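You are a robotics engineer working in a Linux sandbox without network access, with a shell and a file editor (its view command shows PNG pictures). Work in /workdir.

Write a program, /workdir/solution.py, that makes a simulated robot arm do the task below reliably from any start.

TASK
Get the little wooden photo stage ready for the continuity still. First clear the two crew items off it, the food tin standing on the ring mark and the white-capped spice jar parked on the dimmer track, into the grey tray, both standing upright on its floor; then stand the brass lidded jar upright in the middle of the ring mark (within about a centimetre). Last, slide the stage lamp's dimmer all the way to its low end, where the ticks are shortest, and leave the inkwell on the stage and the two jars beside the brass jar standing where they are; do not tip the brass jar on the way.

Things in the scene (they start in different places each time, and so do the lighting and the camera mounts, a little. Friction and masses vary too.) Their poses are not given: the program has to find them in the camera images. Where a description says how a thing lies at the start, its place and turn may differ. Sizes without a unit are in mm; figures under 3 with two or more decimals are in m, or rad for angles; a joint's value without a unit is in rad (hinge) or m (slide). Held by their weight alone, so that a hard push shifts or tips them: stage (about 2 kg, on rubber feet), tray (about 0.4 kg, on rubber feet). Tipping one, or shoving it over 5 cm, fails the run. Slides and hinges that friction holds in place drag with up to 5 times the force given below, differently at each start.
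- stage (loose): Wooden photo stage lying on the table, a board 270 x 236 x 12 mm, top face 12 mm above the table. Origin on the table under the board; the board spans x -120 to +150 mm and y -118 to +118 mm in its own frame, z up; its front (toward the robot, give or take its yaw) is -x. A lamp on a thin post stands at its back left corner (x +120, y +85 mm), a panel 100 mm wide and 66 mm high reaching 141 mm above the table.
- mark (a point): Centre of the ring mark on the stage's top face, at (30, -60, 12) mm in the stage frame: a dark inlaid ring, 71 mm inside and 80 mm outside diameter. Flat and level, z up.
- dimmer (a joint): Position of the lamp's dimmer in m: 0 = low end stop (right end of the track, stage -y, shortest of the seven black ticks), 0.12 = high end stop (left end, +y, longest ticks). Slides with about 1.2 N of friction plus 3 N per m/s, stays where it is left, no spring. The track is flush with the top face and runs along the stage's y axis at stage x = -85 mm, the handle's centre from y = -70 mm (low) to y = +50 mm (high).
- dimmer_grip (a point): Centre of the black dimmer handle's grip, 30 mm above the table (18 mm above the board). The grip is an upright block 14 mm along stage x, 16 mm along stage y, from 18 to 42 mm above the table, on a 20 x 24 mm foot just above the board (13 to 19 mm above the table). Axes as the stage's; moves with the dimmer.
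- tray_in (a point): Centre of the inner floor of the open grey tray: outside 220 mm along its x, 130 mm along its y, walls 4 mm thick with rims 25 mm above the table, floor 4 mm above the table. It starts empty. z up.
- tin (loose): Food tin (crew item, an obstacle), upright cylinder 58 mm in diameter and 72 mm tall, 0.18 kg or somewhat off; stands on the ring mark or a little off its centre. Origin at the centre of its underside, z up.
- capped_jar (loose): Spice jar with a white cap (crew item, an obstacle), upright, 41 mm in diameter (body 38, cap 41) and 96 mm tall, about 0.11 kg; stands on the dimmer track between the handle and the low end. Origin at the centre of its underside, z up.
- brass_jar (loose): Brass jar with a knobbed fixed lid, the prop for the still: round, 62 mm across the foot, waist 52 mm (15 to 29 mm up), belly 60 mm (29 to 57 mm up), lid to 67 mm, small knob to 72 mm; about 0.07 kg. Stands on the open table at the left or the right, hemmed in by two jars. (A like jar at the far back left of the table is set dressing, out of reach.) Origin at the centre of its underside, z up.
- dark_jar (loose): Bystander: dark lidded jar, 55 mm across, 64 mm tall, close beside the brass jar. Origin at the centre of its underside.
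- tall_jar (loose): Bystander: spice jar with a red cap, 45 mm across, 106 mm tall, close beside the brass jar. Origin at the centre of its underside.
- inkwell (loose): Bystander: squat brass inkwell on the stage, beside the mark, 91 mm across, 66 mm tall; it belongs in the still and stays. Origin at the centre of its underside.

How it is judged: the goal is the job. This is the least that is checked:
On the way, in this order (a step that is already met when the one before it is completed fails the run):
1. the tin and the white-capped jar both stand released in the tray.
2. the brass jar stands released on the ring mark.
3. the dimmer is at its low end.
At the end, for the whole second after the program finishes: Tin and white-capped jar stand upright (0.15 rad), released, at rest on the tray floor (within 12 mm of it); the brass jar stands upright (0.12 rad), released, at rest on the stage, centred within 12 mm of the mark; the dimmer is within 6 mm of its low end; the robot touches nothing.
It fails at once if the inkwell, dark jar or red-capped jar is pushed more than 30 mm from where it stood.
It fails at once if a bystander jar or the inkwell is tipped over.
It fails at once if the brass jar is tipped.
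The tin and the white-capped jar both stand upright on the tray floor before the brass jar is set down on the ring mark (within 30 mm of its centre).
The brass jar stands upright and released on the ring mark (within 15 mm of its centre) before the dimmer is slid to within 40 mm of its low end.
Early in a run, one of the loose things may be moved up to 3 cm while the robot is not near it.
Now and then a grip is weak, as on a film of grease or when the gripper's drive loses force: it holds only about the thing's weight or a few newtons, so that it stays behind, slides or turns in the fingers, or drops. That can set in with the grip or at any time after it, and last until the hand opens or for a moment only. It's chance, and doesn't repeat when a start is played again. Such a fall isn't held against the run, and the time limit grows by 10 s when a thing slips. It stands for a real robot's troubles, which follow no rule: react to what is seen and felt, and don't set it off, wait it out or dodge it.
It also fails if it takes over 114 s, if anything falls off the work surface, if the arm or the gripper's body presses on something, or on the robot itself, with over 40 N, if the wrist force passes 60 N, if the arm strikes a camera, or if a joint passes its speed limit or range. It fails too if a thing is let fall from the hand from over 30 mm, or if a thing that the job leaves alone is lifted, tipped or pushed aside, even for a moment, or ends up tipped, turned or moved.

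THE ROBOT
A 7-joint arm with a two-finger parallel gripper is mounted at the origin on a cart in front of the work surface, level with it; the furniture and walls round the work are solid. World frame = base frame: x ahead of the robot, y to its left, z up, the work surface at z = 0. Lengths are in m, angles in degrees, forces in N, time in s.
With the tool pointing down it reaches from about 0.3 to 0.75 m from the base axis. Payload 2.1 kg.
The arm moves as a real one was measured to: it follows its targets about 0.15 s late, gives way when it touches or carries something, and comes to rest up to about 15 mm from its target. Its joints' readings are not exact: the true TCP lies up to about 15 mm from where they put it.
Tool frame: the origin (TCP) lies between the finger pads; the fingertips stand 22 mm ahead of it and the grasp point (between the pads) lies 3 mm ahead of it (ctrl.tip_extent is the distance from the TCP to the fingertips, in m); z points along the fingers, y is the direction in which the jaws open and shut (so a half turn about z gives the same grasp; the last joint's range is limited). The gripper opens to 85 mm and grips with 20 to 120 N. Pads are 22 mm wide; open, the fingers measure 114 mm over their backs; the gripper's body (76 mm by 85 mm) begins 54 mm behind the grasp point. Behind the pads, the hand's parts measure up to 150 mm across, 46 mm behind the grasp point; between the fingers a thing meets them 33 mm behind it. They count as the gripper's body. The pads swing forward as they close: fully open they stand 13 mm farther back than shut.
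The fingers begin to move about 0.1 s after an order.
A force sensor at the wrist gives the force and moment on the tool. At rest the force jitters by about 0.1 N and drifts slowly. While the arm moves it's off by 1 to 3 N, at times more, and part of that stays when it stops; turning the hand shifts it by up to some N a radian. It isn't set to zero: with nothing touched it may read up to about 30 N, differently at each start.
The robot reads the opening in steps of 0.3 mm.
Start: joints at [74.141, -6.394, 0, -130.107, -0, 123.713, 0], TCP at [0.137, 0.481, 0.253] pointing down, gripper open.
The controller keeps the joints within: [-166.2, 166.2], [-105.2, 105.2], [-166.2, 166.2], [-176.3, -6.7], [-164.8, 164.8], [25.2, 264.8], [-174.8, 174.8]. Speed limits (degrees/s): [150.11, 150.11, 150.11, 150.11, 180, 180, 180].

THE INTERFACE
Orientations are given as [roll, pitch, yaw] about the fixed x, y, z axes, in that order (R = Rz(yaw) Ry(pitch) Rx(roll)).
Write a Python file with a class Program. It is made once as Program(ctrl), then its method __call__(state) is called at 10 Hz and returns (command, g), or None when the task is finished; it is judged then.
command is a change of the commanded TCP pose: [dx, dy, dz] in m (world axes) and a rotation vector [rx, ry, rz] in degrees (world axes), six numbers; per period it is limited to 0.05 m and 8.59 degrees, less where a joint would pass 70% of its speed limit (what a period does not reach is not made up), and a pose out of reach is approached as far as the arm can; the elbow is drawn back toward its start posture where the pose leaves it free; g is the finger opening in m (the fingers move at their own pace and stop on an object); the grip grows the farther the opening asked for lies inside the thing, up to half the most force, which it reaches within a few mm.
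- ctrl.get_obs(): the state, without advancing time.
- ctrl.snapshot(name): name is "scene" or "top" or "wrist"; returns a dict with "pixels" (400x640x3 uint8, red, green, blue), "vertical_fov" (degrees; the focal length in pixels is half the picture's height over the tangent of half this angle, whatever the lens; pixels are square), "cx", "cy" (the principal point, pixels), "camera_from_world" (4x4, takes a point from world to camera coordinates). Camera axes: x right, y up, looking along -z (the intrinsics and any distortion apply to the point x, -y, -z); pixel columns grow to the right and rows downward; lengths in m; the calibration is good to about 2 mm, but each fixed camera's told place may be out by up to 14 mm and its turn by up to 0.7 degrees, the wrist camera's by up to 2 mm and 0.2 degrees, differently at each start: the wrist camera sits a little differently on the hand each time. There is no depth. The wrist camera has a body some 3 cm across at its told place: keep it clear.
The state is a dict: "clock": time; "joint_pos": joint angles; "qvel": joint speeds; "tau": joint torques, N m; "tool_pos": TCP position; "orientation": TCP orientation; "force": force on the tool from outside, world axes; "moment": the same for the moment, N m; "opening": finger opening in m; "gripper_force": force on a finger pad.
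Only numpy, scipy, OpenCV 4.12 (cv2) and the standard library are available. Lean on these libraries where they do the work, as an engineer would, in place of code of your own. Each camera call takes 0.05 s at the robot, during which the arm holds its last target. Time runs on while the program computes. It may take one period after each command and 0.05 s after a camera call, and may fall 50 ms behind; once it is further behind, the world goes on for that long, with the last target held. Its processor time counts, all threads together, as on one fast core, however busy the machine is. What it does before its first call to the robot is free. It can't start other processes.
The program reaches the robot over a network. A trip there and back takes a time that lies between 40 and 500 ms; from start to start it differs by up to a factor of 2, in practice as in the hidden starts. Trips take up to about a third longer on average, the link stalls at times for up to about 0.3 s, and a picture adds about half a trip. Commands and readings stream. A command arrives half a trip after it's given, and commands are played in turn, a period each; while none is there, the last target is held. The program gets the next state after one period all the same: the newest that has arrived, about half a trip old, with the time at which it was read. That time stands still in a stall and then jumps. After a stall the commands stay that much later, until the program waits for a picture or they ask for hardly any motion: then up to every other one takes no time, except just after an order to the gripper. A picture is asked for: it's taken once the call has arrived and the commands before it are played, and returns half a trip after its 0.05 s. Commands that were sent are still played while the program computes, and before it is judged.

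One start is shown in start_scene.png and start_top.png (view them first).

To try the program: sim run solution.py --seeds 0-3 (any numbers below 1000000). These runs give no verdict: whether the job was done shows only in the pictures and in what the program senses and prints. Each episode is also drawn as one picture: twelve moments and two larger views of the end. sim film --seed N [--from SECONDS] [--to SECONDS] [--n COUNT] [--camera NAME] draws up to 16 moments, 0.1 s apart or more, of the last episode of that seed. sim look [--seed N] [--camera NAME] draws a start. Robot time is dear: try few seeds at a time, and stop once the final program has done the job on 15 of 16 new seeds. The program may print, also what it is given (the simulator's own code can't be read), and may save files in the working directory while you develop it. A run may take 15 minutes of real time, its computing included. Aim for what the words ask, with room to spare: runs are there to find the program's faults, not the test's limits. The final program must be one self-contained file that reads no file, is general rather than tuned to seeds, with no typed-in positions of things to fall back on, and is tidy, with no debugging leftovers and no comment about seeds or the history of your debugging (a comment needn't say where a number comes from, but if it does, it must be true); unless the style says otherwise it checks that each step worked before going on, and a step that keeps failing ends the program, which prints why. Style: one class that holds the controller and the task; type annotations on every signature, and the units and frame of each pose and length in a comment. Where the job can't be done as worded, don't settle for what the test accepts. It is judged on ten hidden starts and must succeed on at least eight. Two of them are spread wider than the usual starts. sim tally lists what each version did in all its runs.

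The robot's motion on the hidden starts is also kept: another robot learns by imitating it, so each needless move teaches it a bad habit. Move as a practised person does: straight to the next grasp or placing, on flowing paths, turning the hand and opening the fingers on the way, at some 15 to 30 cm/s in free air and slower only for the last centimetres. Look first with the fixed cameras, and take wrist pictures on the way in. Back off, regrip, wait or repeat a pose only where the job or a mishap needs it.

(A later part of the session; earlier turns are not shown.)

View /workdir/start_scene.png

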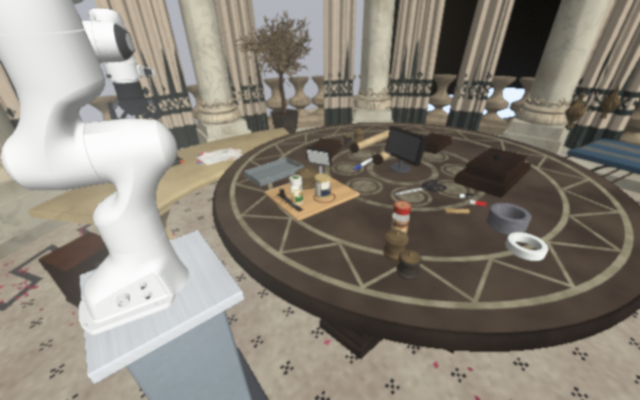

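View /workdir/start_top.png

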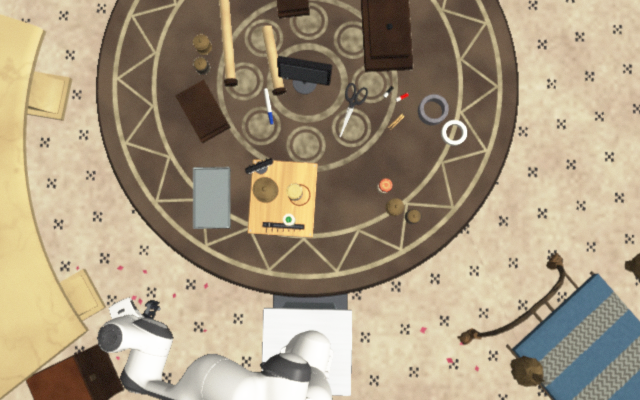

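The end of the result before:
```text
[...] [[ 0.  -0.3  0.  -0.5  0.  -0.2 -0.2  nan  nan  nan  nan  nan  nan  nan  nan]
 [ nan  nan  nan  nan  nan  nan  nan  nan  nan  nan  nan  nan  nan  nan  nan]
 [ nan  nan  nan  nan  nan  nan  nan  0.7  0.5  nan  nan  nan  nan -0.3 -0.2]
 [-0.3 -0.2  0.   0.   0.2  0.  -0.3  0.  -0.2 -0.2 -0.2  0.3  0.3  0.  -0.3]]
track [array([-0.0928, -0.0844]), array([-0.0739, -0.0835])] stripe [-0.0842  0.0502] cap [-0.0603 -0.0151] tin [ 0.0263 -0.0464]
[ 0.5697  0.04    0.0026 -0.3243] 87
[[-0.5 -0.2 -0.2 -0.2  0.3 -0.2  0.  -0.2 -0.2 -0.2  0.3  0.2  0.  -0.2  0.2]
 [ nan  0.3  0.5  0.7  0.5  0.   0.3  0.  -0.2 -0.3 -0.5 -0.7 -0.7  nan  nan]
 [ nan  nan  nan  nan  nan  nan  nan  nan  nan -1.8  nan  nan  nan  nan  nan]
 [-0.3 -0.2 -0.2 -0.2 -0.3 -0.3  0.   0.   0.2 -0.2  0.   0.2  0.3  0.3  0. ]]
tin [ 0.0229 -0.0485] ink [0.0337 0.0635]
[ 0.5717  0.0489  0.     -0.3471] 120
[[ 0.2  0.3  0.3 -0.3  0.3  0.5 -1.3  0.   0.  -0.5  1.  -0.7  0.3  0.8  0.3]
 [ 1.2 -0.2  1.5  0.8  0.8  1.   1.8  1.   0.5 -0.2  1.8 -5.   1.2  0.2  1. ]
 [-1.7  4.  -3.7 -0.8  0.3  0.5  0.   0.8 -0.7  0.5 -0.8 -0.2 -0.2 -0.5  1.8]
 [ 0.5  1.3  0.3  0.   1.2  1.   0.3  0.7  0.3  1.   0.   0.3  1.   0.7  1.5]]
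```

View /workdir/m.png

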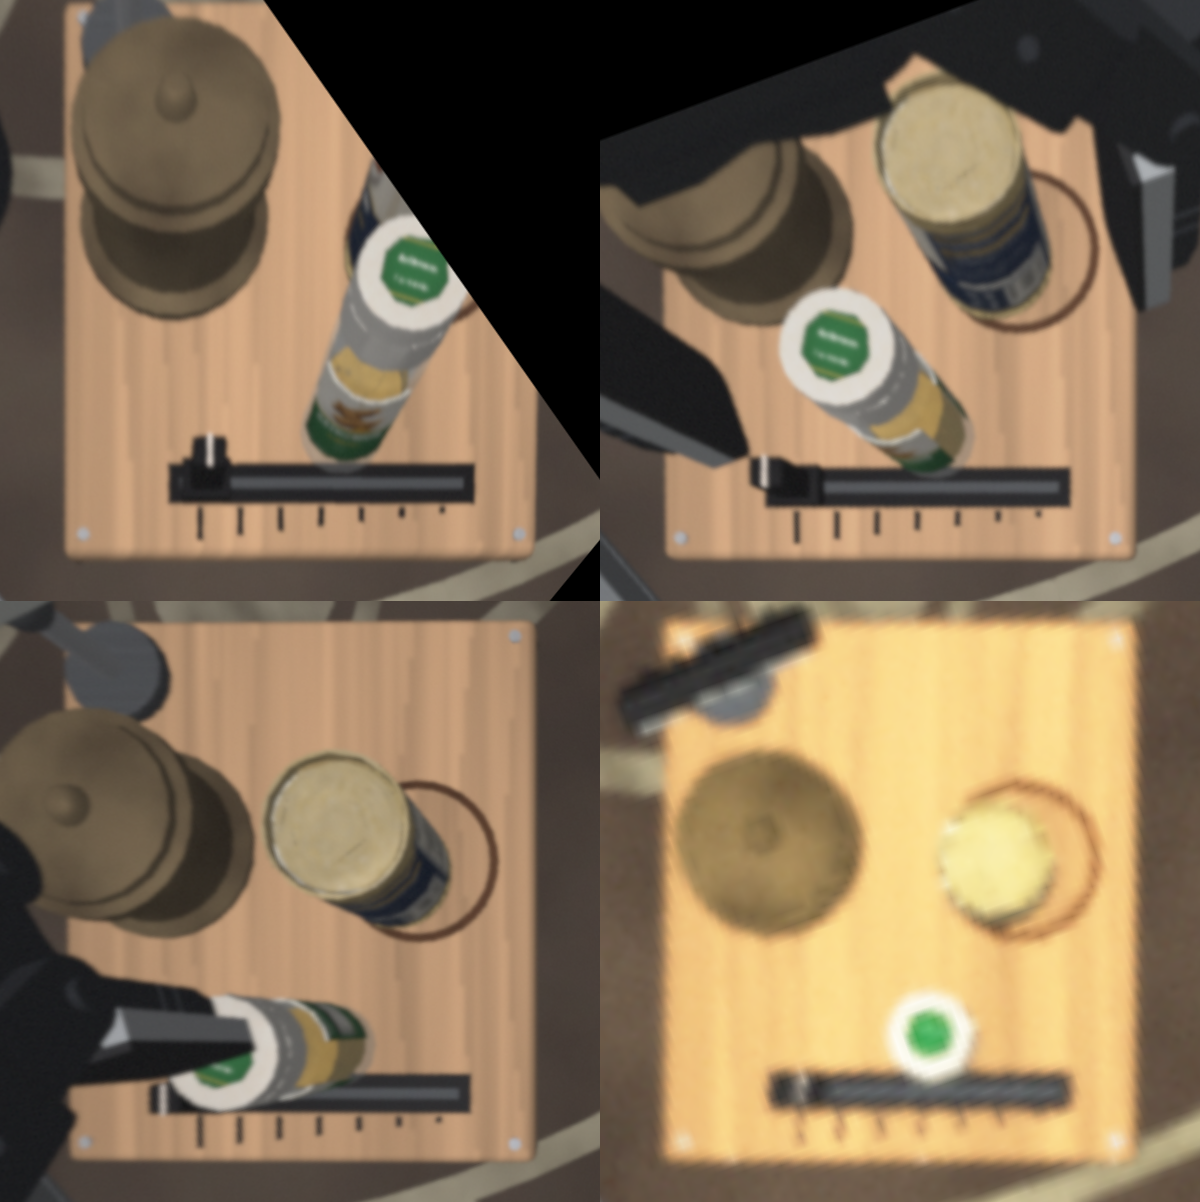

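```bash
cd /workdir; cat > solution.py <<'E'
"""Photo stage: clear two crew items into the tray, centre the brass jar on the mark, dim the lamp.

Lengths are in m, angles in rad, forces in N and times in s unless noted. "World" is the robot's
base frame as its joint readings give it, so a thing measured by the wrist camera is right relative
to the hand even where the readings are off. A thing's pose is [x, y, z, yaw] of its origin in the
world; a hand pose is [x, y, z, yaw] of the TCP in the world, with the tool pointing down.
"""
from collections import deque
from typing import Any, Callable, Generator, Optional

import cv2
import numpy as np
from scipy.ndimage import gaussian_filter1d, uniform_filter1d
from scipy.optimize import least_squares
from scipy.spatial.transform import Rotation

Array = np.ndarray
View = dict[str, Any]  # a picture with its calibration, see make_view
Command = tuple[list[float], float]  # TCP change (m and degrees, world axes), finger opening (m)
Motion = Generator[Command, None, Any]

PERIOD = 0.1  # s

# Round things: radius and height (m).
SIZE = {"capped_jar": (0.0205, 0.096), "tin": (0.029, 0.072), "brass_jar": (0.030, 0.072),
        "dark_jar": (0.0275, 0.064), "tall_jar": (0.0225, 0.106), "inkwell": (0.0455, 0.066)}
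# Height of the TCP above a thing's underside when it is gripped (m).
GRIP_HEIGHT = {"capped_jar": 0.077, "tin": 0.053, "brass_jar": 0.049}

# Stage frame (m).
STAGE_BOARD = (-0.120, 0.150, -0.118, 0.118)  # x from, x to, y from, y to
STAGE_TOP = 0.012
MARK = np.array([0.030, -0.060, STAGE_TOP])
TRACK_X, DIMMER_LOW_Y, DIMMER_TRAVEL = -0.085, -0.070, 0.120
HANDLE_TOP, HANDLE_HALF = 0.042, 0.008
LAMP_POINTS = np.array([[0.105, 0.116, 0.141], [0.120, 0.085, 0.141], [0.135, 0.054, 0.141]])
LAMP_RADIUS = 0.026  # of the upright cylinders under LAMP_POINTS that enclose the panel

# Tray frame (m).
TRAY_OUTSIDE = (-0.110, 0.110, -0.065, 0.065)  # x from, x to, y from, y to
TRAY_FLOOR, TRAY_RIM = 0.004, 0.025
TRAY_SLOT_X = 0.050

# Hand (m).
MAX_OPENING = 0.085
TIP = 0.022  # TCP to the shut fingertips
FINGER_THICKNESS = 0.0075
SQUEEZE = 0.010  # how far inside a thing the fingers are ordered
TURN_RADIUS = 0.18  # path length that one radian of hand turn counts as

CRUISE_SPEED, APPROACH_SPEED, CREEP_SPEED = 0.28, 0.16, 0.012  # m/s
TRAVEL_MARGIN, APPROACH_MARGIN = 0.025, 0.008  # room left round obstacles (m)
TOUCH_FORCE, CRASH_FORCE = 4.0, 25.0  # N
ATTEMPTS = 4

# Colour contrasts, as weights on log RGB; they do not depend on brightness or colour cast.
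WARM = np.array([1.0, 0.0, -1.0])
LIGHT = np.array([1.0, 1.0, 1.0]) / 3
GREEN = np.array([-1.0, 2.0, -1.0])
RED = np.array([2.0, -1.0, -1.0])
DARK_LEVEL = 10.0  # grey levels added to a picture to keep the noise in dark areas small


# ---------------------------------------------------------------------------------------- geometry

def to_world(pose: Array, points: Array) -> Array:
    """Points (..., 3; m) given in the frame of `pose`, in the world."""
    c, s = np.cos(pose[3]), np.sin(pose[3])
    return points @ np.array([[c, s, 0.0], [-s, c, 0.0], [0.0, 0.0, 1.0]]) + pose[:3]


def to_local(pose: Array, points: Array) -> Array:
    """World points (..., 3; m) in the frame of `pose`."""
    return to_world(np.array([0.0, 0.0, 0.0, -pose[3]]), points - pose[:3])


def wrap(angle: Any, period: float = 2 * np.pi) -> Any:
    """The angle (rad) brought within half a period of zero."""
    return (angle + period / 2) % period - period / 2


def upper_hull(s: Array, z: Array) -> list[int]:
    """Indices of the taut line over the heights z (m) at the increasing path parameters s."""
    hull = [0]
    while hull[-1] < len(s) - 1:
        i = hull[-1]
        slopes = (z[i + 1:] - z[i]) / (s[i + 1:] - s[i])
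        hull.append(i + 1 + int(np.flatnonzero(slopes >= slopes.max() - 1e-9)[-1]))
    return hull


def time_path(corners: list[Array], speed: float, end_speed: float) -> Array:
    """Hand poses, one a period, along `corners` with the bends rounded; speeds in m/s."""
    corners = np.array(corners)
    lengths = np.linalg.norm(np.diff(corners, axis=0) * [1, 1, 1, TURN_RADIUS], axis=1)
    knots = np.concatenate([[0.0], np.cumsum(lengths + 1e-9)])
    substeps, done = 5, [0.0]
    while done[-1] < knots[-1]:
        limit = min(speed, 0.08 + 6.0 * done[-1], end_speed + 5.0 * (knots[-1] - done[-1]))
        done.append(done[-1] + limit * PERIOD / substeps)
    window = 3 * substeps
    done = np.pad(done, (window // 2, window // 2 + substeps - 1), mode="edge")
    poses = np.column_stack([np.interp(done, knots, column) for column in corners.T])
    return uniform_filter1d(poses, window, axis=0, mode="nearest")[substeps::substeps]


# ------------------------------------------------------------------------------------------ vision
# An outline is a table of edge points in a thing's own frame. Its columns: position (3; m),
# outward normal (3), colour weights that give a step of 1 or more from outside to inside (3), and
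# the side from which the point is part of the outline.
ALWAYS, FACING, AVERTED = 0, 1, -1


def circle(radius: float, z: float, weights: Array, side: int = ALWAYS, count: int = 32) -> Array:
    """Outline of a level circle round the thing's axis (m, thing frame)."""
    angles = np.linspace(0, 2 * np.pi, count, endpoint=False)
    normals = np.column_stack([np.cos(angles), np.sin(angles), np.zeros(count)])
    return np.column_stack([normals * radius + [0, 0, z], normals,
                            np.tile([*weights, side], (count, 1))])


def rectangle(box: tuple, z: float, weights: Array, side: int = ALWAYS,
              spacing: float = 0.012) -> Array:
    """Outline of a level rectangle (x from, x to, y from, y to; m, thing frame)."""
    x0, x1, y0, y1 = box
    corners = np.array([[x0, y0, z], [x1, y0, z], [x1, y1, z], [x0, y1, z]])
    rows = []
    for a, b in zip(corners, np.roll(corners, -1, axis=0)):
        length = np.linalg.norm(b - a)
        normal = np.cross(b - a, [0, 0, 1]) / length
        for t in np.linspace(0, 1, max(4, int(length / spacing)) + 2)[1:-1]:
            rows.append([*(a + t * (b - a)), *normal, *weights, side])
    return np.array(rows)


def make_outlines() -> dict[str, Array]:
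    """Outlines of all things (m, each in its own frame)."""
    ring = circle(0.040, STAGE_TOP, -LIGHT / 0.25, count=24)
    ring[:, :2] += MARK[:2]
    track = (TRACK_X - 0.009, TRACK_X + 0.009, -0.085, 0.065)
    parts = {
        "stage": [rectangle(STAGE_BOARD, STAGE_TOP, WARM / 0.15, AVERTED),
                  rectangle(STAGE_BOARD, 0.001, WARM / 0.15, FACING),
                  rectangle(track, STAGE_TOP, -LIGHT / 0.6, spacing=0.010), ring],
        "tray": [rectangle(TRAY_OUTSIDE, TRAY_RIM, -WARM / 0.10, AVERTED),
                 rectangle(TRAY_OUTSIDE, 0.001, -WARM / 0.10, FACING)],
        "capped_jar": [circle(0.0205, 0.096, np.array([0.0, 0.0, 1.0]) / 0.25),
                       circle(0.0115, 0.096, GREEN / 0.4, count=24)],
        "tin": [circle(0.0285, 0.072, (GREEN + 0.3 * LIGHT) / 0.14, count=40)],
        "brass_jar": [circle(0.030, 0.055, WARM / 0.15, AVERTED, 40),
                      circle(0.031, 0.001, WARM / 0.15, FACING, 40)],
        "dark_jar": [circle(0.0245, 0.056, WARM / 0.15)],
        "tall_jar": [circle(0.0225, 0.106, RED / 0.4, AVERTED),
                     circle(0.0225, 0.088, RED / 0.4, FACING)],
        "inkwell": [circle(0.045, 0.050, -LIGHT / 0.3, AVERTED),
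                    circle(0.045, 0.001, -LIGHT / 0.3, FACING)],
    }
    return {name: np.vstack(rows) for name, rows in parts.items()}


OUTLINES = make_outlines()
# The overhead picture saturates on the wood, which hides the greener hue of the tin's lid.
TIN_FROM_ABOVE = circle(0.0285, 0.072, -RED / 0.18)


def make_view(shot: dict) -> View:
    """A snapshot prepared for measuring. "free" is 1 where nothing of the robot's is in the way."""
    colour = cv2.GaussianBlur(shot["pixels"].astype(np.float32) + DARK_LEVEL, (3, 3), 0.7)
    rows, columns = colour.shape[:2]
    focal = rows / 2 / np.tan(np.radians(shot["vertical_fov"]) / 2)
    intrinsics = np.array([[focal, 0, -shot["cx"]], [0, -focal, -shot["cy"]], [0, 0, -1]])
    camera_from_world = np.asarray(shot["camera_from_world"])
    return {"colour": colour, "log": cv2.log(colour), "focal": focal,
            "free": np.ones((rows, columns), np.uint8),
            "projection": intrinsics @ camera_from_world[:3],
            "eye": np.linalg.inv(camera_from_world)[:3, 3]}


def project(view: View, points: Array) -> Array:
    """Pixels (column, row) of world points (..., 3; m)."""
    h = points @ view["projection"][:, :3].T + view["projection"][:, 3]
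    return (h[..., :2] / np.maximum(h[..., 2:], 1e-3)).astype(np.float32)


def sample(view: View, layer: str, points: Array) -> Array:
    """A layer of the view at world points (rows, columns, 3; m); zero outside the picture."""
    return cv2.remap(view[layer], project(view, points), None, cv2.INTER_LINEAR)


def hide(view: View, points: Array) -> None:
    """Mark the convex body spanned by world points (n, 3; m) as being in the way."""
    hull = cv2.convexHull(np.clip(project(view, points), -4000, 4000).astype(np.int32))
    cv2.fillConvexPoly(view["free"], hull, 0)


def level_grid(centre: Array, half_x: float, half_y: float, step: float) -> Array:
    """Level grid of world points (rows along x, columns along y, 3) round `centre`; all in m."""
    x, y = np.meshgrid(np.arange(-half_x, half_x + step / 2, step),
                       np.arange(-half_y, half_y + step / 2, step), indexing="ij")
    return np.stack([x, y, np.zeros_like(x)], axis=-1) + centre[:3]


def shown_part(view: View, outline: Array, pose: Array) -> Array:
    """The rows of an outline that bound the thing at `pose` as this camera sees it."""
    facing = np.sum((to_local(pose, view["eye"]) - outline[:, :3]) * outline[:, 3:6], axis=1)
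    return outline[outline[:, 9] * facing >= 0]


def pixel_size(view: View, pose: Array) -> float:
    """Width of a pixel (m) at the thing's distance."""
    return float(np.linalg.norm(view["eye"] - pose[:3]) / view["focal"])


def match(view: View, outline: Array, pose: Array, shifts: Array, reach: float) -> Array:
    """How well (up to 1) the outline fits at `pose` moved by each of `shifts` (n, 3; m, world).

    Colours are compared `reach` (m) to either side of the edge, and again farther out, so that
    thin lines do not pass for edges. Hidden points count neither way while half are in sight.
    """
    part = shown_part(view, outline, pose)
    inside, outside, beyond = (
        to_world(pose, part[:, :3] + part[:, 3:6] * k * reach) + shifts[:, None]
        for k in (-0.8, 1.0, 2.2))
    level = [np.einsum("knc,nc->kn", sample(view, "log", points), part[:, 6:9].astype(np.float32))
             for points in (inside, outside, beyond)]
    free = sample(view, "free", inside) * sample(view, "free", beyond)
    steps = np.clip(level[0] - np.maximum(level[1], level[2]), -0.3, 1.0) * free
    return steps.sum(axis=1) / np.maximum(free.sum(axis=1), len(part) / 2)


def search(view: View, outline: Array, guess: Array, radius: float) -> tuple[Array, float]:
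    """Best pose of an outline within `radius` (m) of `guess`, and how well it fits there."""
    step = max(0.0035, 0.8 * pixel_size(view, guess))
    shifts = level_grid(np.zeros(3), radius, radius, step).reshape(-1, 3)
    shifts = shifts[np.linalg.norm(shifts, axis=1) <= radius + step]
    thinned = outline[::1 + len(outline) // 100]
    scores = match(view, thinned, guess, shifts, max(step, 1.3 * pixel_size(view, guess)))
    best = int(np.argmax(scores))
    return guess + [*shifts[best], 0.0], float(scores[best])


def refine(view: View, outline: Array, guess: Array, slack: Array) -> tuple[Array, float]:
    """Pose that lays an outline on the picture's edges, and the share of its points that agree.

    `slack` is how far the pose is expected to be from `guess` (m, m, m, rad; world).
    """
    pose, pixel = guess.copy(), pixel_size(view, guess)
    part = shown_part(view, outline, pose)
    noise = max(0.0005, 0.4 * pixel)
    agreeing = 0.0
    for span in (0.008, 0.005, 0.003):
        offsets = np.linspace(-1, 1, 41) * max(span, 2.5 * pixel)
        lines = to_world(pose, part[:, None, :3] + part[:, None, 3:6] * offsets[:, None])
        free = sample(view, "free", lines).all(axis=1)
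        if free.sum() < 8:
            return pose, 0.0
        lines, rows = lines[free], part[free]
        colours = sample(view, "colour", lines)
        level = np.einsum("nkc,nc->nk", colours / colours.mean(axis=1, keepdims=True), rows[:, 6:9])
        spacing = offsets[1] - offsets[0]
        drop = -gaussian_filter1d(level, 0.6 * pixel / spacing, axis=1, order=1, mode="nearest")
        peak = drop.argmax(axis=1)
        clear = (drop.max(axis=1) * pixel / spacing > 0.12) & (peak > 1) & (peak < len(offsets) - 2)
        if clear.sum() < 8:
            return pose, 0.0
        rays, rows = lines[clear, peak[clear]] - view["eye"], rows[clear]

        def misfit(change: Array) -> Array:
            """Distances of the edges from the outline, in units of their noise, then the prior."""
            trial = guess + change * slack
            depth = (trial[2] + rows[:, 2] - view["eye"][2]) / rays[:, 2]
            hits = to_local(trial, view["eye"] + rays * depth[:, None])
            errors = np.sum((hits - rows[:, :3]) * rows[:, 3:6], axis=1) / (noise + span / 12)
            return np.concatenate([np.sign(errors) * np.sqrt(np.log1p(errors ** 2)), change])

        fit = least_squares(misfit, (pose - guess) / slack, method="lm", ftol=1e-3, diff_step=1e-4)
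        pose = guess + fit.x * slack
        agreeing = np.sum(np.abs(fit.fun[:-4]) < 1.1) / max(free.sum(), len(part) / 3)
    return pose, float(agreeing)


def find_rectangle(mask: Array, grid: Array, box: tuple) -> Optional[Array]:
    """Pose (world) of the blob in `mask`, drawn over `grid`, that is most like `box` (m)."""
    step = grid[1, 0, 0] - grid[0, 0, 0]
    size = np.array([box[1] - box[0], box[3] - box[2]])
    mask = cv2.morphologyEx(mask.astype(np.uint8), cv2.MORPH_OPEN, np.ones((3, 3), np.uint8))
    best, least = None, 0.06
    for contour in cv2.findContours(mask, cv2.RETR_EXTERNAL, cv2.CHAIN_APPROX_SIMPLE)[0]:
        corners = cv2.boxPoints(cv2.minAreaRect(contour))[:, ::-1] * step + grid[0, 0, :2]
        long, short = sorted(np.diff(corners[:3], axis=0), key=np.linalg.norm, reverse=True)
        error = np.abs([np.linalg.norm(long), np.linalg.norm(short)] - size).sum()
        if error < least:
            pose = np.array([*corners.mean(axis=0), 0, wrap(np.arctan2(long[1], long[0]), np.pi)])
            pose[:3] = to_world(pose, -np.array([box[0] + box[1], box[2] + box[3], 0.0]) / 2)
            best, least = pose, error
    return best


def survey_furniture(view: View) -> dict[str, Array]:
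    """World poses of the stage and the tray in an overhead view."""
    grid = level_grid(np.array([0.57, 0.0, STAGE_TOP]), 0.38, 0.72, 0.003)
    log = cv2.GaussianBlur(sample(view, "log", grid), (0, 0), 1.0)
    warmth, light = log @ WARM, log @ LIGHT
    table = np.linalg.norm(grid[..., :2] - [0.6, 0.0], axis=-1) < 0.35
    warmth, light = warmth - np.median(warmth[table]), light - np.median(light[table])
    poses = {}
    for name, box, masks in (
            ("stage", STAGE_BOARD, [(warmth > t) & (light > 0.3) for t in (0.15, 0.25)]),
            ("tray", TRAY_OUTSIDE, [warmth < -t for t in (0.09, 0.13, 0.18, 0.24)])):
        guesses = [find_rectangle(mask, grid, box) for mask in masks]
        fits = [refine(view, OUTLINES[name], guess, np.array([0.02, 0.02, 1e-4, 0.1]))
                for guess in [guess for guess in guesses if guess is not None][:2]]
        if not fits or max(fit[1] for fit in fits) < 0.4:
            raise RuntimeError(f"the {name} is not in the overhead picture")
        poses[name] = max(fits, key=lambda fit: fit[1])[0]
    return poses


def survey_round(view: View, name: str, guess: Array, radius: float) -> Array:
    """World pose of a round thing within `radius` (m) of `guess` in an overhead view."""
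    outline = TIN_FROM_ABOVE if name == "tin" else OUTLINES[name]
    pose, score = search(view, outline, guess, radius)
    if score < 0.3:
        raise RuntimeError(f"the {name} is not in the overhead picture")
    return pose


def survey_jars(view: View) -> dict[str, Array]:
    """World poses of the red-capped jar, the brass jar next to it and the dark jar beyond."""
    grid = level_grid(np.array([0.45, 0.0, SIZE["tall_jar"][1]]), 0.30, 0.72, 0.003)
    redness = cv2.blur(sample(view, "log", grid) @ (RED - WARM + 0.3 * LIGHT), (11, 11))
    redness[np.linalg.norm(grid[..., :2], axis=-1) > 0.78] = 0.0
    spot = grid[np.unravel_index(np.argmax(redness), redness.shape)]
    tall = survey_round(view, "tall_jar", np.array([*spot[:2], 0.0, 0.0]), 0.02)
    lids, free = [], view["free"].copy()
    hide(view, to_world(tall, circle(0.024, 0.10, WARM)[:, :3]))
    for reach in (0.13, 0.21):
        lids.append(survey_round(view, "dark_jar", lids[0] if lids else tall, 0.13))
        hide(view, to_world(lids[-1], circle(0.036, 0.05, WARM)[:, :3]))
    view["free"] = free
    brass, dark = sorted(lids, key=lambda pose: np.linalg.norm(pose - tall))
    return {"tall_jar": tall, "dark_jar": dark,
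            "brass_jar": survey_round(view, "brass_jar", brass, 0.012)}


def read_dimmer(view: View, stage: Array) -> Optional[float]:
    """Dimmer position (m from the low end) from the white stripe on the handle, if in sight."""
    step = 0.0005
    centre = np.array([TRACK_X, DIMMER_LOW_Y + DIMMER_TRAVEL / 2, HANDLE_TOP])
    strip = level_grid(centre, 0.003, DIMMER_TRAVEL / 2 + 0.012, step)
    points = to_world(stage, strip)
    colour = sample(view, "log", points).mean(axis=0)
    free = sample(view, "free", points).all(axis=0)
    gap = round(0.005 / step)
    flanks = np.maximum(np.roll(colour @ LIGHT, gap), np.roll(colour @ LIGHT, -gap))
    stripe = (colour[:, 2] - flanks) * (free & np.roll(free, gap) & np.roll(free, -gap))
    stripe = gaussian_filter1d(stripe, 2.0)[gap:-gap]
    if stripe.max() < 0.5:
        return None
    return float(strip[0, gap + np.argmax(stripe), 1] - DIMMER_LOW_Y)


# -------------------------------------------------------------------------------------------- task

class Program:
    """The controller and the task. The task is a generator that yields one command a period."""

    def __init__(self, ctrl: Any) -> None:
        self.ctrl = ctrl
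        self.script = self.run()
        self.state: dict = {}
        self.target = np.zeros(4)  # hand pose the arm should have
        self.sent = np.zeros(4)  # hand pose last commanded: the target plus the trim
        self.trim = np.zeros(4)  # offset (m, m, m, rad; world) that makes up for the arm's sag
        self.trail: deque = deque()  # the targets that the lagging arm may still be passing
        self.lag = 0.4  # s from a command to the reading that shows it
        self.opening = MAX_OPENING  # finger opening ordered (m)
        self.tool_from_camera = np.eye(4)  # wrist camera mount (m)
        self.poses: dict[str, Array] = {}  # world poses of the things
        self.dimmer = DIMMER_TRAVEL  # m from the low end; only measured values are acted on
        self.held: Optional[str] = None
        self.held_at = np.zeros(3)  # underside of the held thing, in the hand pose's frame (m)
        self.held_width = 0.0  # m

    def __call__(self, state: dict) -> Optional[Command]:
        self.state = state
        try:
            return next(self.script, None)
        except RuntimeError as error:
            print(f"Stopped at {state['clock']:.1f} s: {error}.")
            return None

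    def run(self) -> Motion:
        """The whole job."""
        self.start()
        for name in ("capped_jar", "tin"):
            yield from self.transfer(name, "tray")
        self.poses.update(survey_jars(make_view(self.ctrl.snapshot("top"))))
        yield from self.transfer("brass_jar", "stage")
        yield from self.dim_lamp()
        print(f"Done at {self.state['clock']:.1f} s.")

    def start(self) -> None:
        """Find everything from overhead, and note the link's delay and the wrist camera's mount."""
        self.target = self.measured()
        self.sent = self.target.copy()
        tool = np.eye(4)
        tool[:3, :3] = Rotation.from_euler("xyz", self.state["orientation"], True).as_matrix()
        tool[:3, 3] = self.state["tool_pos"]
        self.tool_from_camera = np.linalg.inv(self.ctrl.snapshot("wrist")["camera_from_world"] @ tool)
        before = self.ctrl.get_obs()["clock"]
        view = make_view(self.ctrl.snapshot("top"))
        self.lag = 0.2 + float(np.clip((self.ctrl.get_obs()["clock"] - before) / 1.5, 0.1, 0.55))
        self.trail = deque([self.target], maxlen=round(self.lag / PERIOD) + 4)
        self.poses = survey_furniture(view)
        self.poses.update(survey_jars(view))
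        middle = np.array([*to_world(self.poses["stage"], np.array([0.015, 0, STAGE_TOP])), 0.0])
        for name in ("capped_jar", "inkwell", "tin"):
            self.poses[name] = survey_round(view, name, middle, 0.14)
            radius, height = SIZE[name]
            hide(view, to_world(self.poses[name], circle(radius, height, WARM)[:, :3]))

    # ------------------------------------------------------------------------------------- moving

    def measured(self) -> Array:
        """The hand pose as last read."""
        yaw = np.radians(self.state["orientation"][2])
        return np.array([*self.state["tool_pos"], self.target[3] + wrap(yaw - self.target[3])])

    def force(self) -> Array:
        """Force on the tool as last read (N, world axes; not zeroed)."""
        return np.array(self.state["force"])

    def off_path(self) -> Array:
        """From the hand to the nearest of its recent targets (m, m, m, rad; world)."""
        trail = np.array(self.trail)
        steps = np.linspace(0, len(trail) - 1, 60)
        errors = np.column_stack([np.interp(steps, range(len(trail)), c) for c in trail.T])
        errors -= self.measured()
        return errors[np.argmin(np.linalg.norm(errors[:, :3], axis=1))]

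    def step(self, target: Array, trim: bool = False) -> Motion:
        """Command a hand pose for a period; with `trim`, which needs free air, correct the sag."""
        if trim and np.linalg.norm(self.trail[0][:3] - self.trail[-1][:3]) < 0.13:
            self.trim[:3] += 0.7 * PERIOD / self.lag * self.off_path()[:3]
            self.trim = np.clip(self.trim, -0.025, 0.025)
        self.target = np.array(target)
        self.trail.append(self.target)
        change = self.target + self.trim - self.sent
        self.sent = self.sent + change
        yield [*change[:3], 0.0, 0.0, np.degrees(change[3])], self.opening

    def hold(self, done: Callable[[], bool], limit: float, trim: bool = False) -> Motion:
        """Stay until `done`, for at most `limit` (s). Returns whether it came true."""
        for _ in range(round(limit / PERIOD)):
            if done():
                return True
            yield from self.step(self.target, trim)
        return done()

    def follow(self, corners: list[Array], speed: float, end_speed: float,
               stop: Optional[Callable[[], bool]] = None, trim: bool = True) -> Motion:
        """Move through hand poses (speeds in m/s). Returns False if the move was cut short."""
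        at_rest = self.force()
        for pose in time_path([self.target, *corners], speed, end_speed):
            yield from self.step(pose, trim)
            if np.linalg.norm(self.force() - at_rest) > CRASH_FORCE:
                yield from self.step(self.measured())
                return False
            if self.lost() or (stop is not None and stop()):
                return False
        return True

    def lost(self) -> bool:
        """Whether the fingers have shut past the thing they should be holding."""
        return self.held is not None and self.state["opening"] < self.held_width - 0.6 * SQUEEZE

    # ----------------------------------------------------------------------------------- planning

    def hand_boxes(self) -> Array:
        """Boxes round hand and load: x, y, half x, half y, underside z (m, hand pose's frame)."""
        gap = (self.held_width if self.held else self.opening) / 2
        camera = self.tool_from_camera[:3, 3] * [1, -1, -1]
        boxes = [[0, gap + 0.007, 0.012, 0.008, -TIP], [0, -gap - 0.007, 0.012, 0.008, -TIP],
                 [0, 0, 0.020, max(0.05, gap + 0.025), 0.012], [0, 0, 0.020, 0.075, 0.035],
                 [0, 0, 0.040, 0.044, 0.048], [camera[0], 0, 0.030, 0.060, camera[2] - 0.025]]
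        if self.held:
            radius = SIZE[self.held][0]
            boxes.append([*self.held_at[:2], 0.9 * radius, 0.9 * radius, self.held_at[2]])
        return np.array(boxes)

    def obstacles(self, leave_out: Optional[str]) -> Array:
        """Upright cylinders round what stands about: x, y, top z, radius (m, world)."""
        stage = self.poses["stage"]
        rows = [[*self.poses[name][:2], self.poses[name][2] + height, radius]
                for name, (radius, height) in SIZE.items() if name not in (leave_out, self.held)]
        rows += [[*point, LAMP_RADIUS] for point in to_world(stage, LAMP_POINTS)]
        handle = np.array([TRACK_X, DIMMER_LOW_Y + self.dimmer, HANDLE_TOP])
        if leave_out != "dimmer":
            rows.append([*to_world(stage, handle), 0.012])
        return np.array(rows)

    def gaps(self, pose: Array, leave_out: Optional[str] = None) -> tuple[Array, Array]:
        """For each hand box and obstacle: the level gap (m), and the TCP z (m) that clears it."""
        boxes, obstacles = self.hand_boxes()[:, None], self.obstacles(leave_out)
        outside = np.abs(to_local(pose, obstacles[:, :3])[:, :2] - boxes[..., :2]) - boxes[..., 2:4]
        level = np.linalg.norm(np.maximum(outside, 0), axis=-1) - obstacles[:, 3]
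        return level, obstacles[:, 2] - boxes[..., 4]

    def clear_height(self, pose: Array, margin: float, leave_out: Optional[str] = None) -> float:
        """Lowest TCP z (m, world) over `pose` that leaves `margin` (m) round hand and load."""
        level, heights = self.gaps(pose, leave_out)
        over_rim = self.poses["stage"][2] + TRAY_RIM - self.hand_boxes()[:, 4].min()
        return float(np.max(heights[level < margin], initial=over_rim) + margin)

    def route(self, goal: Array, margin: float, leave_out: Optional[str] = None) -> list[Array]:
        """Hand poses straight to `goal`, or to a spot above it, lifted only over obstacles."""
        s = np.linspace(0, 1, 25)
        line = self.target + s[:, None] * (goal - self.target)
        z = np.array([self.clear_height(pose, margin, leave_out) for pose in line])
        z[[0, -1]] = np.maximum(z[[0, -1]], line[[0, -1], 2])
        line[:, 2] = z
        return list(line[upper_hull(s, z)])

    def best_hand_pose(self, point: Array, leave_out: Optional[str] = None) -> Array:
        """Hand pose with the TCP at `point` (m, world) that has room to spare for little turning."""
        ahead = np.arctan2(point[1], point[0])
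        yaws = np.append(ahead + np.radians(np.arange(-110, 111, 5)), self.target[3])
        costs = []
        for yaw in yaws:
            level, heights = self.gaps(np.array([*point, yaw]), leave_out)
            room = np.maximum(level, point[2] - heights)
            crowding = np.sum(np.maximum(0.035 - room.min(axis=0), 0) ** 2)
            costs.append(6000 * crowding + 0.5 * abs(yaw - self.target[3]) + 0.4 * (yaw - ahead) ** 2)
        return np.array([*point, yaws[np.argmin(costs)]])

    def surface_under(self, point: Array) -> tuple[str, float]:
        """What a thing at `point` (m, world) stands on, and the z of that surface (m, world)."""
        for name, box, top in (("stage", STAGE_BOARD, STAGE_TOP), ("tray", TRAY_OUTSIDE, TRAY_FLOOR)):
            x, y, _ = to_local(self.poses[name], point[:3])
            if box[0] < x < box[1] and box[2] < y < box[3]:
                return name, self.poses[name][2] + top
        return "table", self.poses["stage"][2]

    def destination(self, name: str, support: str) -> Array:
        """Where the underside of a thing should come to stand (m, world)."""
        if support == "stage":
            return to_world(self.poses["stage"], MARK)
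        slots = to_world(self.poses["tray"], np.array([[-TRAY_SLOT_X, 0, TRAY_FLOOR],
                                                       [TRAY_SLOT_X, 0, TRAY_FLOOR]]))
        other = self.poses["tin" if name == "capped_jar" else "capped_jar"]
        return slots[np.argmax(np.linalg.norm(slots[:, :2] - other[:2], axis=1))]

    # ------------------------------------------------------------------------------------ looking

    def wrist_view(self) -> View:
        """A wrist picture with the fingers masked, and the hand pose at which it was taken."""
        shot = self.ctrl.snapshot("wrist")
        self.state = self.ctrl.get_obs()
        self.trail.extend([self.target] * round(self.lag / PERIOD))
        view = make_view(shot)
        tool = np.linalg.inv(self.tool_from_camera @ shot["camera_from_world"])
        view["hand"] = np.array([*tool[:3, 3], np.arctan2(tool[1, 0], tool[0, 0])])
        gap = self.state["opening"] / 2
        tip = TIP - 0.013 * (2 * gap / MAX_OPENING) ** 2.5
        # Convex parts of one half of the gripper, as corners (half x, y, z) in the tool frame (m).
        parts = ([(0.013, gap - 0.002, tip + 0.003), (0.013, gap + 0.011, tip + 0.003),
                  (0.014, gap - 0.002, tip - 0.040), (0.014, gap + 0.018, tip - 0.040)],
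                 [(0.021, gap - 0.002, tip - 0.036), (0.021, gap + 0.032, tip - 0.034),
                  (0.021, 0.0, -0.065), (0.021, 0.070, -0.070)],
                 [(0.038, 0.0, -0.066), (0.038, 0.025, -0.066), (0.0, 0.0, -0.080)])
        for part in parts:
            for side in (-1, 1):
                corners = np.array([[x * k, y * side, z] for x, y, z in part for k in (-1, 1)])
                hide(view, corners @ tool[:3, :3].T + tool[:3, 3])
        return view

    def locate(self, view: View, name: str, radius: float, z_slack: float) -> bool:
        """Update a thing's pose if it is within `radius` (m) and about `z_slack` (m) in height."""
        guess, score = search(view, OUTLINES[name], self.poses[name], radius)
        yaw_slack = 1e-4 if name in SIZE else 0.1
        pose, agreeing = refine(view, OUTLINES[name], guess,
                                np.array([0.02, 0.02, z_slack, yaw_slack]))
        found = agreeing > 0.5 and score > 0.25
        if found:
            self.poses[name] = pose
        return found

    def locate_support(self, view: View, support: str) -> bool:
        """Update the stage's or the tray's pose, and shift what stands on it along with it."""
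        riders = [name for name in SIZE if self.surface_under(self.poses[name])[0] == support]
        before = self.poses[support]
        if not self.locate(view, support, 0.06, 0.006):
            return False
        for name in riders:
            self.poses[name][:3] = to_world(self.poses[support],
                                            to_local(before, self.poses[name][:3]))
        return True

    def locate_neighbours(self, view: View, point: Array, leave_out: str) -> None:
        """Update the poses of the round things in sight near `point` (m, world)."""
        for name in SIZE:
            if name != leave_out and np.linalg.norm(self.poses[name][:2] - point[:2]) < 0.17:
                self.locate(view, name, 0.036, 0.001)

    def locate_for_grasp(self, view: View, name: str) -> bool:
        """Update the pose of the thing to be picked and of what stands round it."""
        support = self.surface_under(self.poses[name])[0]
        on_support = support != "table" and self.locate_support(view, support)
        before = self.poses[name].copy()
        if not self.locate(view, name, 0.06, 0.001 if on_support else 0.005):
            return False
        if support == "table" and name == "brass_jar":
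            for other in ("dark_jar", "tall_jar"):
                self.poses[other] = self.poses[other] + self.poses[name] - before
        self.locate_neighbours(view, self.poses[name], name)
        return True

    def locate_load(self, view: View) -> None:
        """Measure how the held thing sits in the hand, then mask it in the view."""
        hand, (radius, height) = view["hand"], SIZE[self.held]
        self.poses[self.held] = np.array([*to_world(hand, self.held_at), 0.0])
        body = np.vstack([circle(radius + 0.004, z, WARM)[:, :3] for z in (-0.004, height)])
        hide(view, to_world(self.poses[self.held], body))

    # --------------------------------------------------------------------------------------- work

    def transfer(self, name: str, support: str) -> Motion:
        """Move a thing to its place on the tray or the stage, starting over after a mishap."""
        for _ in range(ATTEMPTS):
            if (yield from self.pick(name)) and (yield from self.place(name, support)):
                return
            print(f"{self.state['clock']:.1f} s: the {name} is not in its place yet.")
            self.held = None
        raise RuntimeError(f"the {name} could not be stood on the {support}")

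    def pick(self, name: str) -> Motion:
        """Go to a thing, looking at it on the way in, and grip it. Returns whether it is held."""
        radius, height = SIZE[name]
        grip = np.array([0.0, 0.0, GRIP_HEIGHT[name]])
        self.opening = min(MAX_OPENING, 2 * radius + 0.034)
        look = self.best_hand_pose(self.poses[name][:3] + grip, name)
        look[2] = self.poses[name][2] + height + TIP + 0.05
        if not (yield from self.follow(self.route(look, TRAVEL_MARGIN), CRUISE_SPEED, 0.10)):
            return False
        if not self.locate_for_grasp(self.wrist_view(), name):
            return False
        grasp = self.best_hand_pose(self.poses[name][:3] + grip, name)
        above = grasp + [0, 0, height - grip[2] + TIP + 0.008, 0]
        path = [*self.route(above, APPROACH_MARGIN), grasp]
        if not (yield from self.follow(path, APPROACH_SPEED, 0.03)):
            return False
        yield from self.hold(lambda: np.linalg.norm(self.off_path()[:3]) < 0.003, 1.0, trim=True)
        self.opening = 2 * radius - SQUEEZE
        yield from self.hold(lambda: self.state["gripper_force"] > 25.0, 0.9 + self.lag)
        self.held_width = self.state["opening"]
        if abs(self.held_width - 2 * radius) > 0.005 or self.state["gripper_force"] < 15.0:
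            return False
        self.held = name
        self.held_at = to_local(self.measured(), self.poses[name][:3]) * [1, 0, 1]
        return True

    def hand_pose_to_place(self, spot: Array) -> Array:
        """Hand pose that puts the underside of the held thing at `spot` (m, world)."""
        pose = self.best_hand_pose(spot - [0, 0, self.held_at[2]])
        pose[:3] += spot - to_world(pose, self.held_at)
        return pose

    def place(self, name: str, support: str) -> Motion:
        """Carry the held thing to its place and let go. Returns whether it is seen to stand there."""
        look = self.hand_pose_to_place(self.destination(name, support)) + [0, 0, 0.055, 0]
        if not (yield from self.follow(self.route(look, TRAVEL_MARGIN), CRUISE_SPEED, 0.10)):
            return False
        view = self.wrist_view()
        self.locate_load(view)
        if not self.locate_support(view, support):
            raise RuntimeError(f"the {support} is not where it was")
        self.locate_neighbours(view, self.destination(name, support), name)
        down = self.hand_pose_to_place(self.destination(name, support))
        unloaded = self.force()[2]

        def touching() -> bool:
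            return self.force()[2] - unloaded > TOUCH_FORCE

        path = [*self.route(down + [0, 0, 0.03, 0], APPROACH_MARGIN), down]
        yield from self.follow(path, APPROACH_SPEED, 0.015, touching)
        while not touching() and not self.lost() and self.target[2] > down[2] - 0.015:
            yield from self.step(self.target - [0, 0, CREEP_SPEED * PERIOD, 0])
        if self.lost():
            return False
        self.poses[name] = np.array([*to_world(self.measured(), self.held_at), 0.0])
        self.held = None
        self.opening = min(MAX_OPENING, self.held_width + 0.026)
        yield from self.step(np.array([*self.target[:2], self.measured()[2], self.target[3]]))
        yield from self.step(self.target)
        yield from self.step(self.target)
        view = self.wrist_view()
        found = self.locate(view, name, 0.02, 0.004)
        return True

    def dimmer_pose(self, position: float, yaw: float) -> Array:
        """Hand pose whose shut fingers touch the handle's high side at dimmer `position` (m)."""
        y = DIMMER_LOW_Y + position + HANDLE_HALF + FINGER_THICKNESS
        return np.array([*to_world(self.poses["stage"], np.array([TRACK_X, y, 0.026 + TIP])), yaw])

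    def dim_lamp(self) -> Motion:
        """Push the handle to its low end with the shut fingers, and see that it is there."""
        yaw = self.poses["stage"][3]
        look = self.dimmer_pose(self.dimmer + 0.01, yaw) + [0, 0, 0.06, 0]
        path = self.route(look, TRAVEL_MARGIN)
        clear = self.clear_height(self.target, 0.01)

        def shut_when_clear() -> bool:
            if self.target[2] > clear:
                self.opening = 0.0
            return False

        yield from self.follow(path, CRUISE_SPEED, 0.10, shut_when_clear)
        for _ in range(ATTEMPTS):
            view = self.wrist_view()
            position = read_dimmer(view, self.poses["stage"]) if self.locate_support(view, "stage") else None
            if position is None:
                raise RuntimeError("the dimmer handle is not in sight")
            self.dimmer = position
            if position < 0.003:
                return
            yaw = self.poses["stage"][3]
            start, end = self.dimmer_pose(position + 0.012, yaw), self.dimmer_pose(0.0, yaw)
            path = [*self.route(start + [0, 0, 0.025, 0], APPROACH_MARGIN), start, end]
            along = to_world(np.array([0, 0, 0, yaw]), np.array([0.0, 1.0, 0.0]))
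            yield from self.follow(path, 0.12, 0.015)
            sliding = self.force() @ along
            for _ in range(15):
                if self.force() @ along - sliding > TOUCH_FORCE:
                    break
                yield from self.step(self.target - [*along * CREEP_SPEED * PERIOD, 0])
            away = self.dimmer_pose(0.015, yaw)
            yield from self.follow([away + [0, 0, 0.008, 0], away + [0, 0, 0.06, 0]], APPROACH_SPEED, 0.08)
        raise RuntimeError("the dimmer does not reach its low end")
E
cat > t_top.py <<'E'
import pickle,cv2,numpy as np,time,glob
import solution as S
log,sn=pickle.load(open('data/probe0.pkl','rb'))
top=sn[0][1]; out=[]
osearch=S.search; sc=[]
def search(*a):
    r=osearch(*a); sc.append(round(r[1],2)); return r
S.search=search
class C:
    def snapshot(s,n): return s.d
    def get_obs(s): return log[0][0]
for i in range(48):
    c=C(); c.d=dict(top,pixels=cv2.imread(f'tops/{i}.png')[...,::-1].copy())
    p=S.Program(c); p.state=log[0][0]; sc.clear(); t=time.process_time()
    try: p.start()
    except RuntimeError as e: print(i,e)
    print(i,round(time.process_time()-t,3),sc,[np.round(np.linalg.norm((p.poses['brass_jar']-p.poses[k])[:2]),3) for k in('dark_jar','tall_jar')] if 'brass_jar' in p.poses else '')
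    v=S.make_view(c.d); im=cv2.resize(c.d['pixels'][...,::-1],None,fx=2,fy=2)
    for k,(n,q) in enumerate(p.poses.items()):
        col={'brass_jar':(0,255,255),'dark_jar':(255,0,255)}.get(n,(255,0,0) if n=='tin' else (0,255,0))
        for u in S.project(v,S.to_world(q,S.shown_part(v,S.OUTLINES[n],q)[:,:3])): cv2.circle(im,(int(u[0]*2+1),int(u[1]*2+1)),1,col,-1)
    out.append(cv2.resize(im[240:560,280:960],(480,226),interpolation=cv2.INTER_AREA))
cv2.imwrite('m.png',np.vstack([np.hstack(out[i*4:i*4+4]) for i in range(6)]))
cv2.imwrite('m2.png',np.vstack([np.hstack(out[i*4:i*4+4]) for i in range(6,12)]))
E
OMP_NUM_THREADS=1 python3 t_top.py
```

```text
0 0.595 [1.0, 0.64, 0.61, 0.57, 1.0, 0.79, 0.88] [np.float64(0.089), np.float64(0.009)]
1 0.519 [1.0, 0.59, 1.0, 1.0, 0.98, 0.85, 0.88] [np.float64(0.078), np.float64(0.081)]
2 0.502 [1.0, 0.59, 0.93, 1.0, 1.0, 0.83, 0.88] [np.float64(0.075), np.float64(0.08)]
3 0.528 [1.0, 0.62, 0.91, 0.94, 1.0, 0.93, 0.67] [np.float64(0.076), np.float64(0.083)]
4 0.567 [1.0, 0.6, 0.99, 0.99, 1.0, 0.9, 0.94] [np.float64(0.076), np.float64(0.076)]
5 0.594 [1.0, 0.65, 0.61, 0.47, 1.0, 0.8, 0.74] [np.float64(0.078), np.float64(0.005)]
6 0.561 [1.0, 0.57, 0.9, 0.86, 1.0, 0.8, 0.94] [np.float64(0.073), np.float64(0.087)]
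7 0.373 [1.0, 0.63, 0.96, 0.93, 1.0, 0.93, 0.99] [np.float64(0.074), np.float64(0.081)]
8 0.411 [1.0, 0.62, 1.0, 0.93, 1.0, 0.82, 0.75] [np.float64(0.072), np.float64(0.081)]
9 0.385 [1.0, 0.64, 0.92, 0.95, 1.0, 0.9, 1.0] [np.float64(0.072), np.float64(0.08)]
10 0.357 [1.0, 0.62, 0.91, 0.93, 1.0, 0.87, 0.95] [np.float64(0.073), np.float64(0.077)]
11 0.37 [1.0, 0.64, 0.9, 0.97, 0.99, 0.99, 0.85] [np.float64(0.076), np.float64(0.083)]
12 0.36 [1.0, 0.62, 0.6, 0.39, 1.0, 0.73, 0.99] [np.float64(0.088), np.float64(0.002)]
13 0.363 [1.0, 0.57, 0.47, 0.49, 1.0, 0.94, 0.97] [np.float64(0.076), np.float64(0.105)]
14 0.369 [1.0, 0.6, 0.97, 0.99, 1.0, 0.9, 0.87] [np.float64(0.077), np.float64(0.084)]
15 0.4 [1.0, 0.68, 0.58, 0.42, 1.0, 0.93, 0.9] [np.float64(0.082), np.float64(0.005)]
16 0.375 [1.0, 0.59, 0.95, 0.98, 1.0, 0.85, 0.99] [np.float64(0.073), np.float64(0.082)]
17 0.438 [1.0, 0.6, 0.97, 0.69, 1.0, 0.87, 0.92] [np.float64(0.075), np.float64(0.079)]
18 0.509 [1.0, 0.63, 0.95, 0.77, 0.99, 0.86, 0.99] [np.float64(0.074), np.float64(0.083)]
19 0.513 [1.0, 0.58, 0.89, 0.9, 1.0, 0.78, 0.99] [np.float64(0.073), np.float64(0.085)]
20 0.519 [1.0, 0.58, 0.86, 0.92, 1.0, 0.93, 0.97] [np.float64(0.075), np.float64(0.078)]
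21 0.524 [1.0, 0.62, 0.83, 0.83, 1.0, 0.74, 0.97] [np.float64(0.071), np.float64(0.087)]
22 0.502 [1.0, 0.58, 0.9, 0.99, 1.0, 0.87, 0.71] [np.float64(0.068), np.float64(0.082)]
23 0.396 [1.0, 0.58, 0.97, 0.97, 1.0, 0.72, 0.93] [np.float64(0.071), np.float64(0.08)]
24 0.463 [1.0, 0.58, 0.85, 0.89, 0.97, 0.77, 0.82] [np.float64(0.071), np.float64(0.081)]
25 0.501 [1.0, 0.6, 0.84, 0.89, 1.0, 0.95, 0.98] [np.float64(0.075), np.float64(0.076)]
26 0.52 [1.0, 0.65, 0.9, 0.89, 0.99, 0.83, 0.86] [np.float64(0.069), np.float64(0.079)]
27 0.541 [1.0, 0.59, 0.59, 0.48, 1.0, 0.74, 0.96] [np.float64(0.088), np.float64(0.003)]
28 0.504 [1.0, 0.64, 0.99, 0.93, 0.99, 0.76, 0.97] [np.float64(0.071), np.float64(0.082)]
29 0.514 [1.0, 0.58, 0.99, 0.97, 1.0, 0.91, 0.91] [np.float64(0.075), np.float64(0.082)]
30 0.517 [1.0, 0.57, 0.9, 0.84, 1.0, 0.91, 1.0] [np.float64(0.068), np.float64(0.083)]
31 0.508 [1.0, 0.53, 0.92, 0.88, 1.0, 0.82, 0.94] [np.float64(0.065), np.float64(0.081)]
32 0.549 [1.0, 0.62, 0.92, 0.85, 1.0, 0.87, 0.93] [np.float64(0.075), np.float64(0.079)]
33 0.441 [1.0, 0.69, 0.97, 0.84, 1.0, 0.75, 0.97] [np.float64(0.073), np.float64(0.086)]
34 0.403 [1.0, 0.53, 0.81, 0.9, 1.0, 0.84, 0.64] [np.float64(0.071), np.float64(0.084)]
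35 0.46 [1.0, 0.65, 0.57, 0.45, 1.0, 0.9, 0.9] [np.float64(0.08), np.float64(0.003)]
36 0.502 [1.0, 0.56, 0.56, 0.47, 0.98, 0.86, 0.8] [np.float64(0.08), np.float64(0.006)]
37 the tray is not in the overhead picture
37 0.071 [] 
38 0.525 [1.0, 0.61, 0.58, 0.47, 1.0, 0.91, 0.97] [np.float64(0.078), np.float64(0.002)]
39 0.535 [1.0, 0.67, 0.92, 0.86, 1.0, 0.79, 0.98] [np.float64(0.068), np.float64(0.084)]
40 0.547 [1.0, 0.64, 0.8, 0.82, 1.0, 0.92, 0.9] [np.float64(0.072), np.float64(0.085)]
41 0.567 [1.0, 0.59, 0.94, 0.87, 0.98, 0.83, 0.93] [np.float64(0.073), np.float64(0.089)]
42 0.565 [1.0, 0.61, 0.85, 0.89, 0.97, 0.78, 0.99] [np.float64(0.076), np.float64(0.088)]
43 0.558 [1.0, 0.64, 0.94, 1.0, 0.99, 0.9, 0.86] [np.float64(0.073), np.float64(0.082)]
44 0.515 [1.0, 0.75, 0.6, 0.52, 0.99, 0.98, 0.97] [np.float64(0.124), np.float64(0.003)]
45 0.504 [1.0, 0.69, 0.6, 0.44, 1.0, 0.94, 0.94] [np.float64(0.085), np.float64(0.012)]
46 0.52 [1.0, 0.63, 0.56, 0.42, 0.99, 0.93, 0.76] [np.float64(0.106), np.float64(0.002)]
47 0.557 [1.0, 0.64, 0.6, 0.45, 0.99, 0.86, 0.9] [np.float64(0.091), np.float64(0.024)]
```

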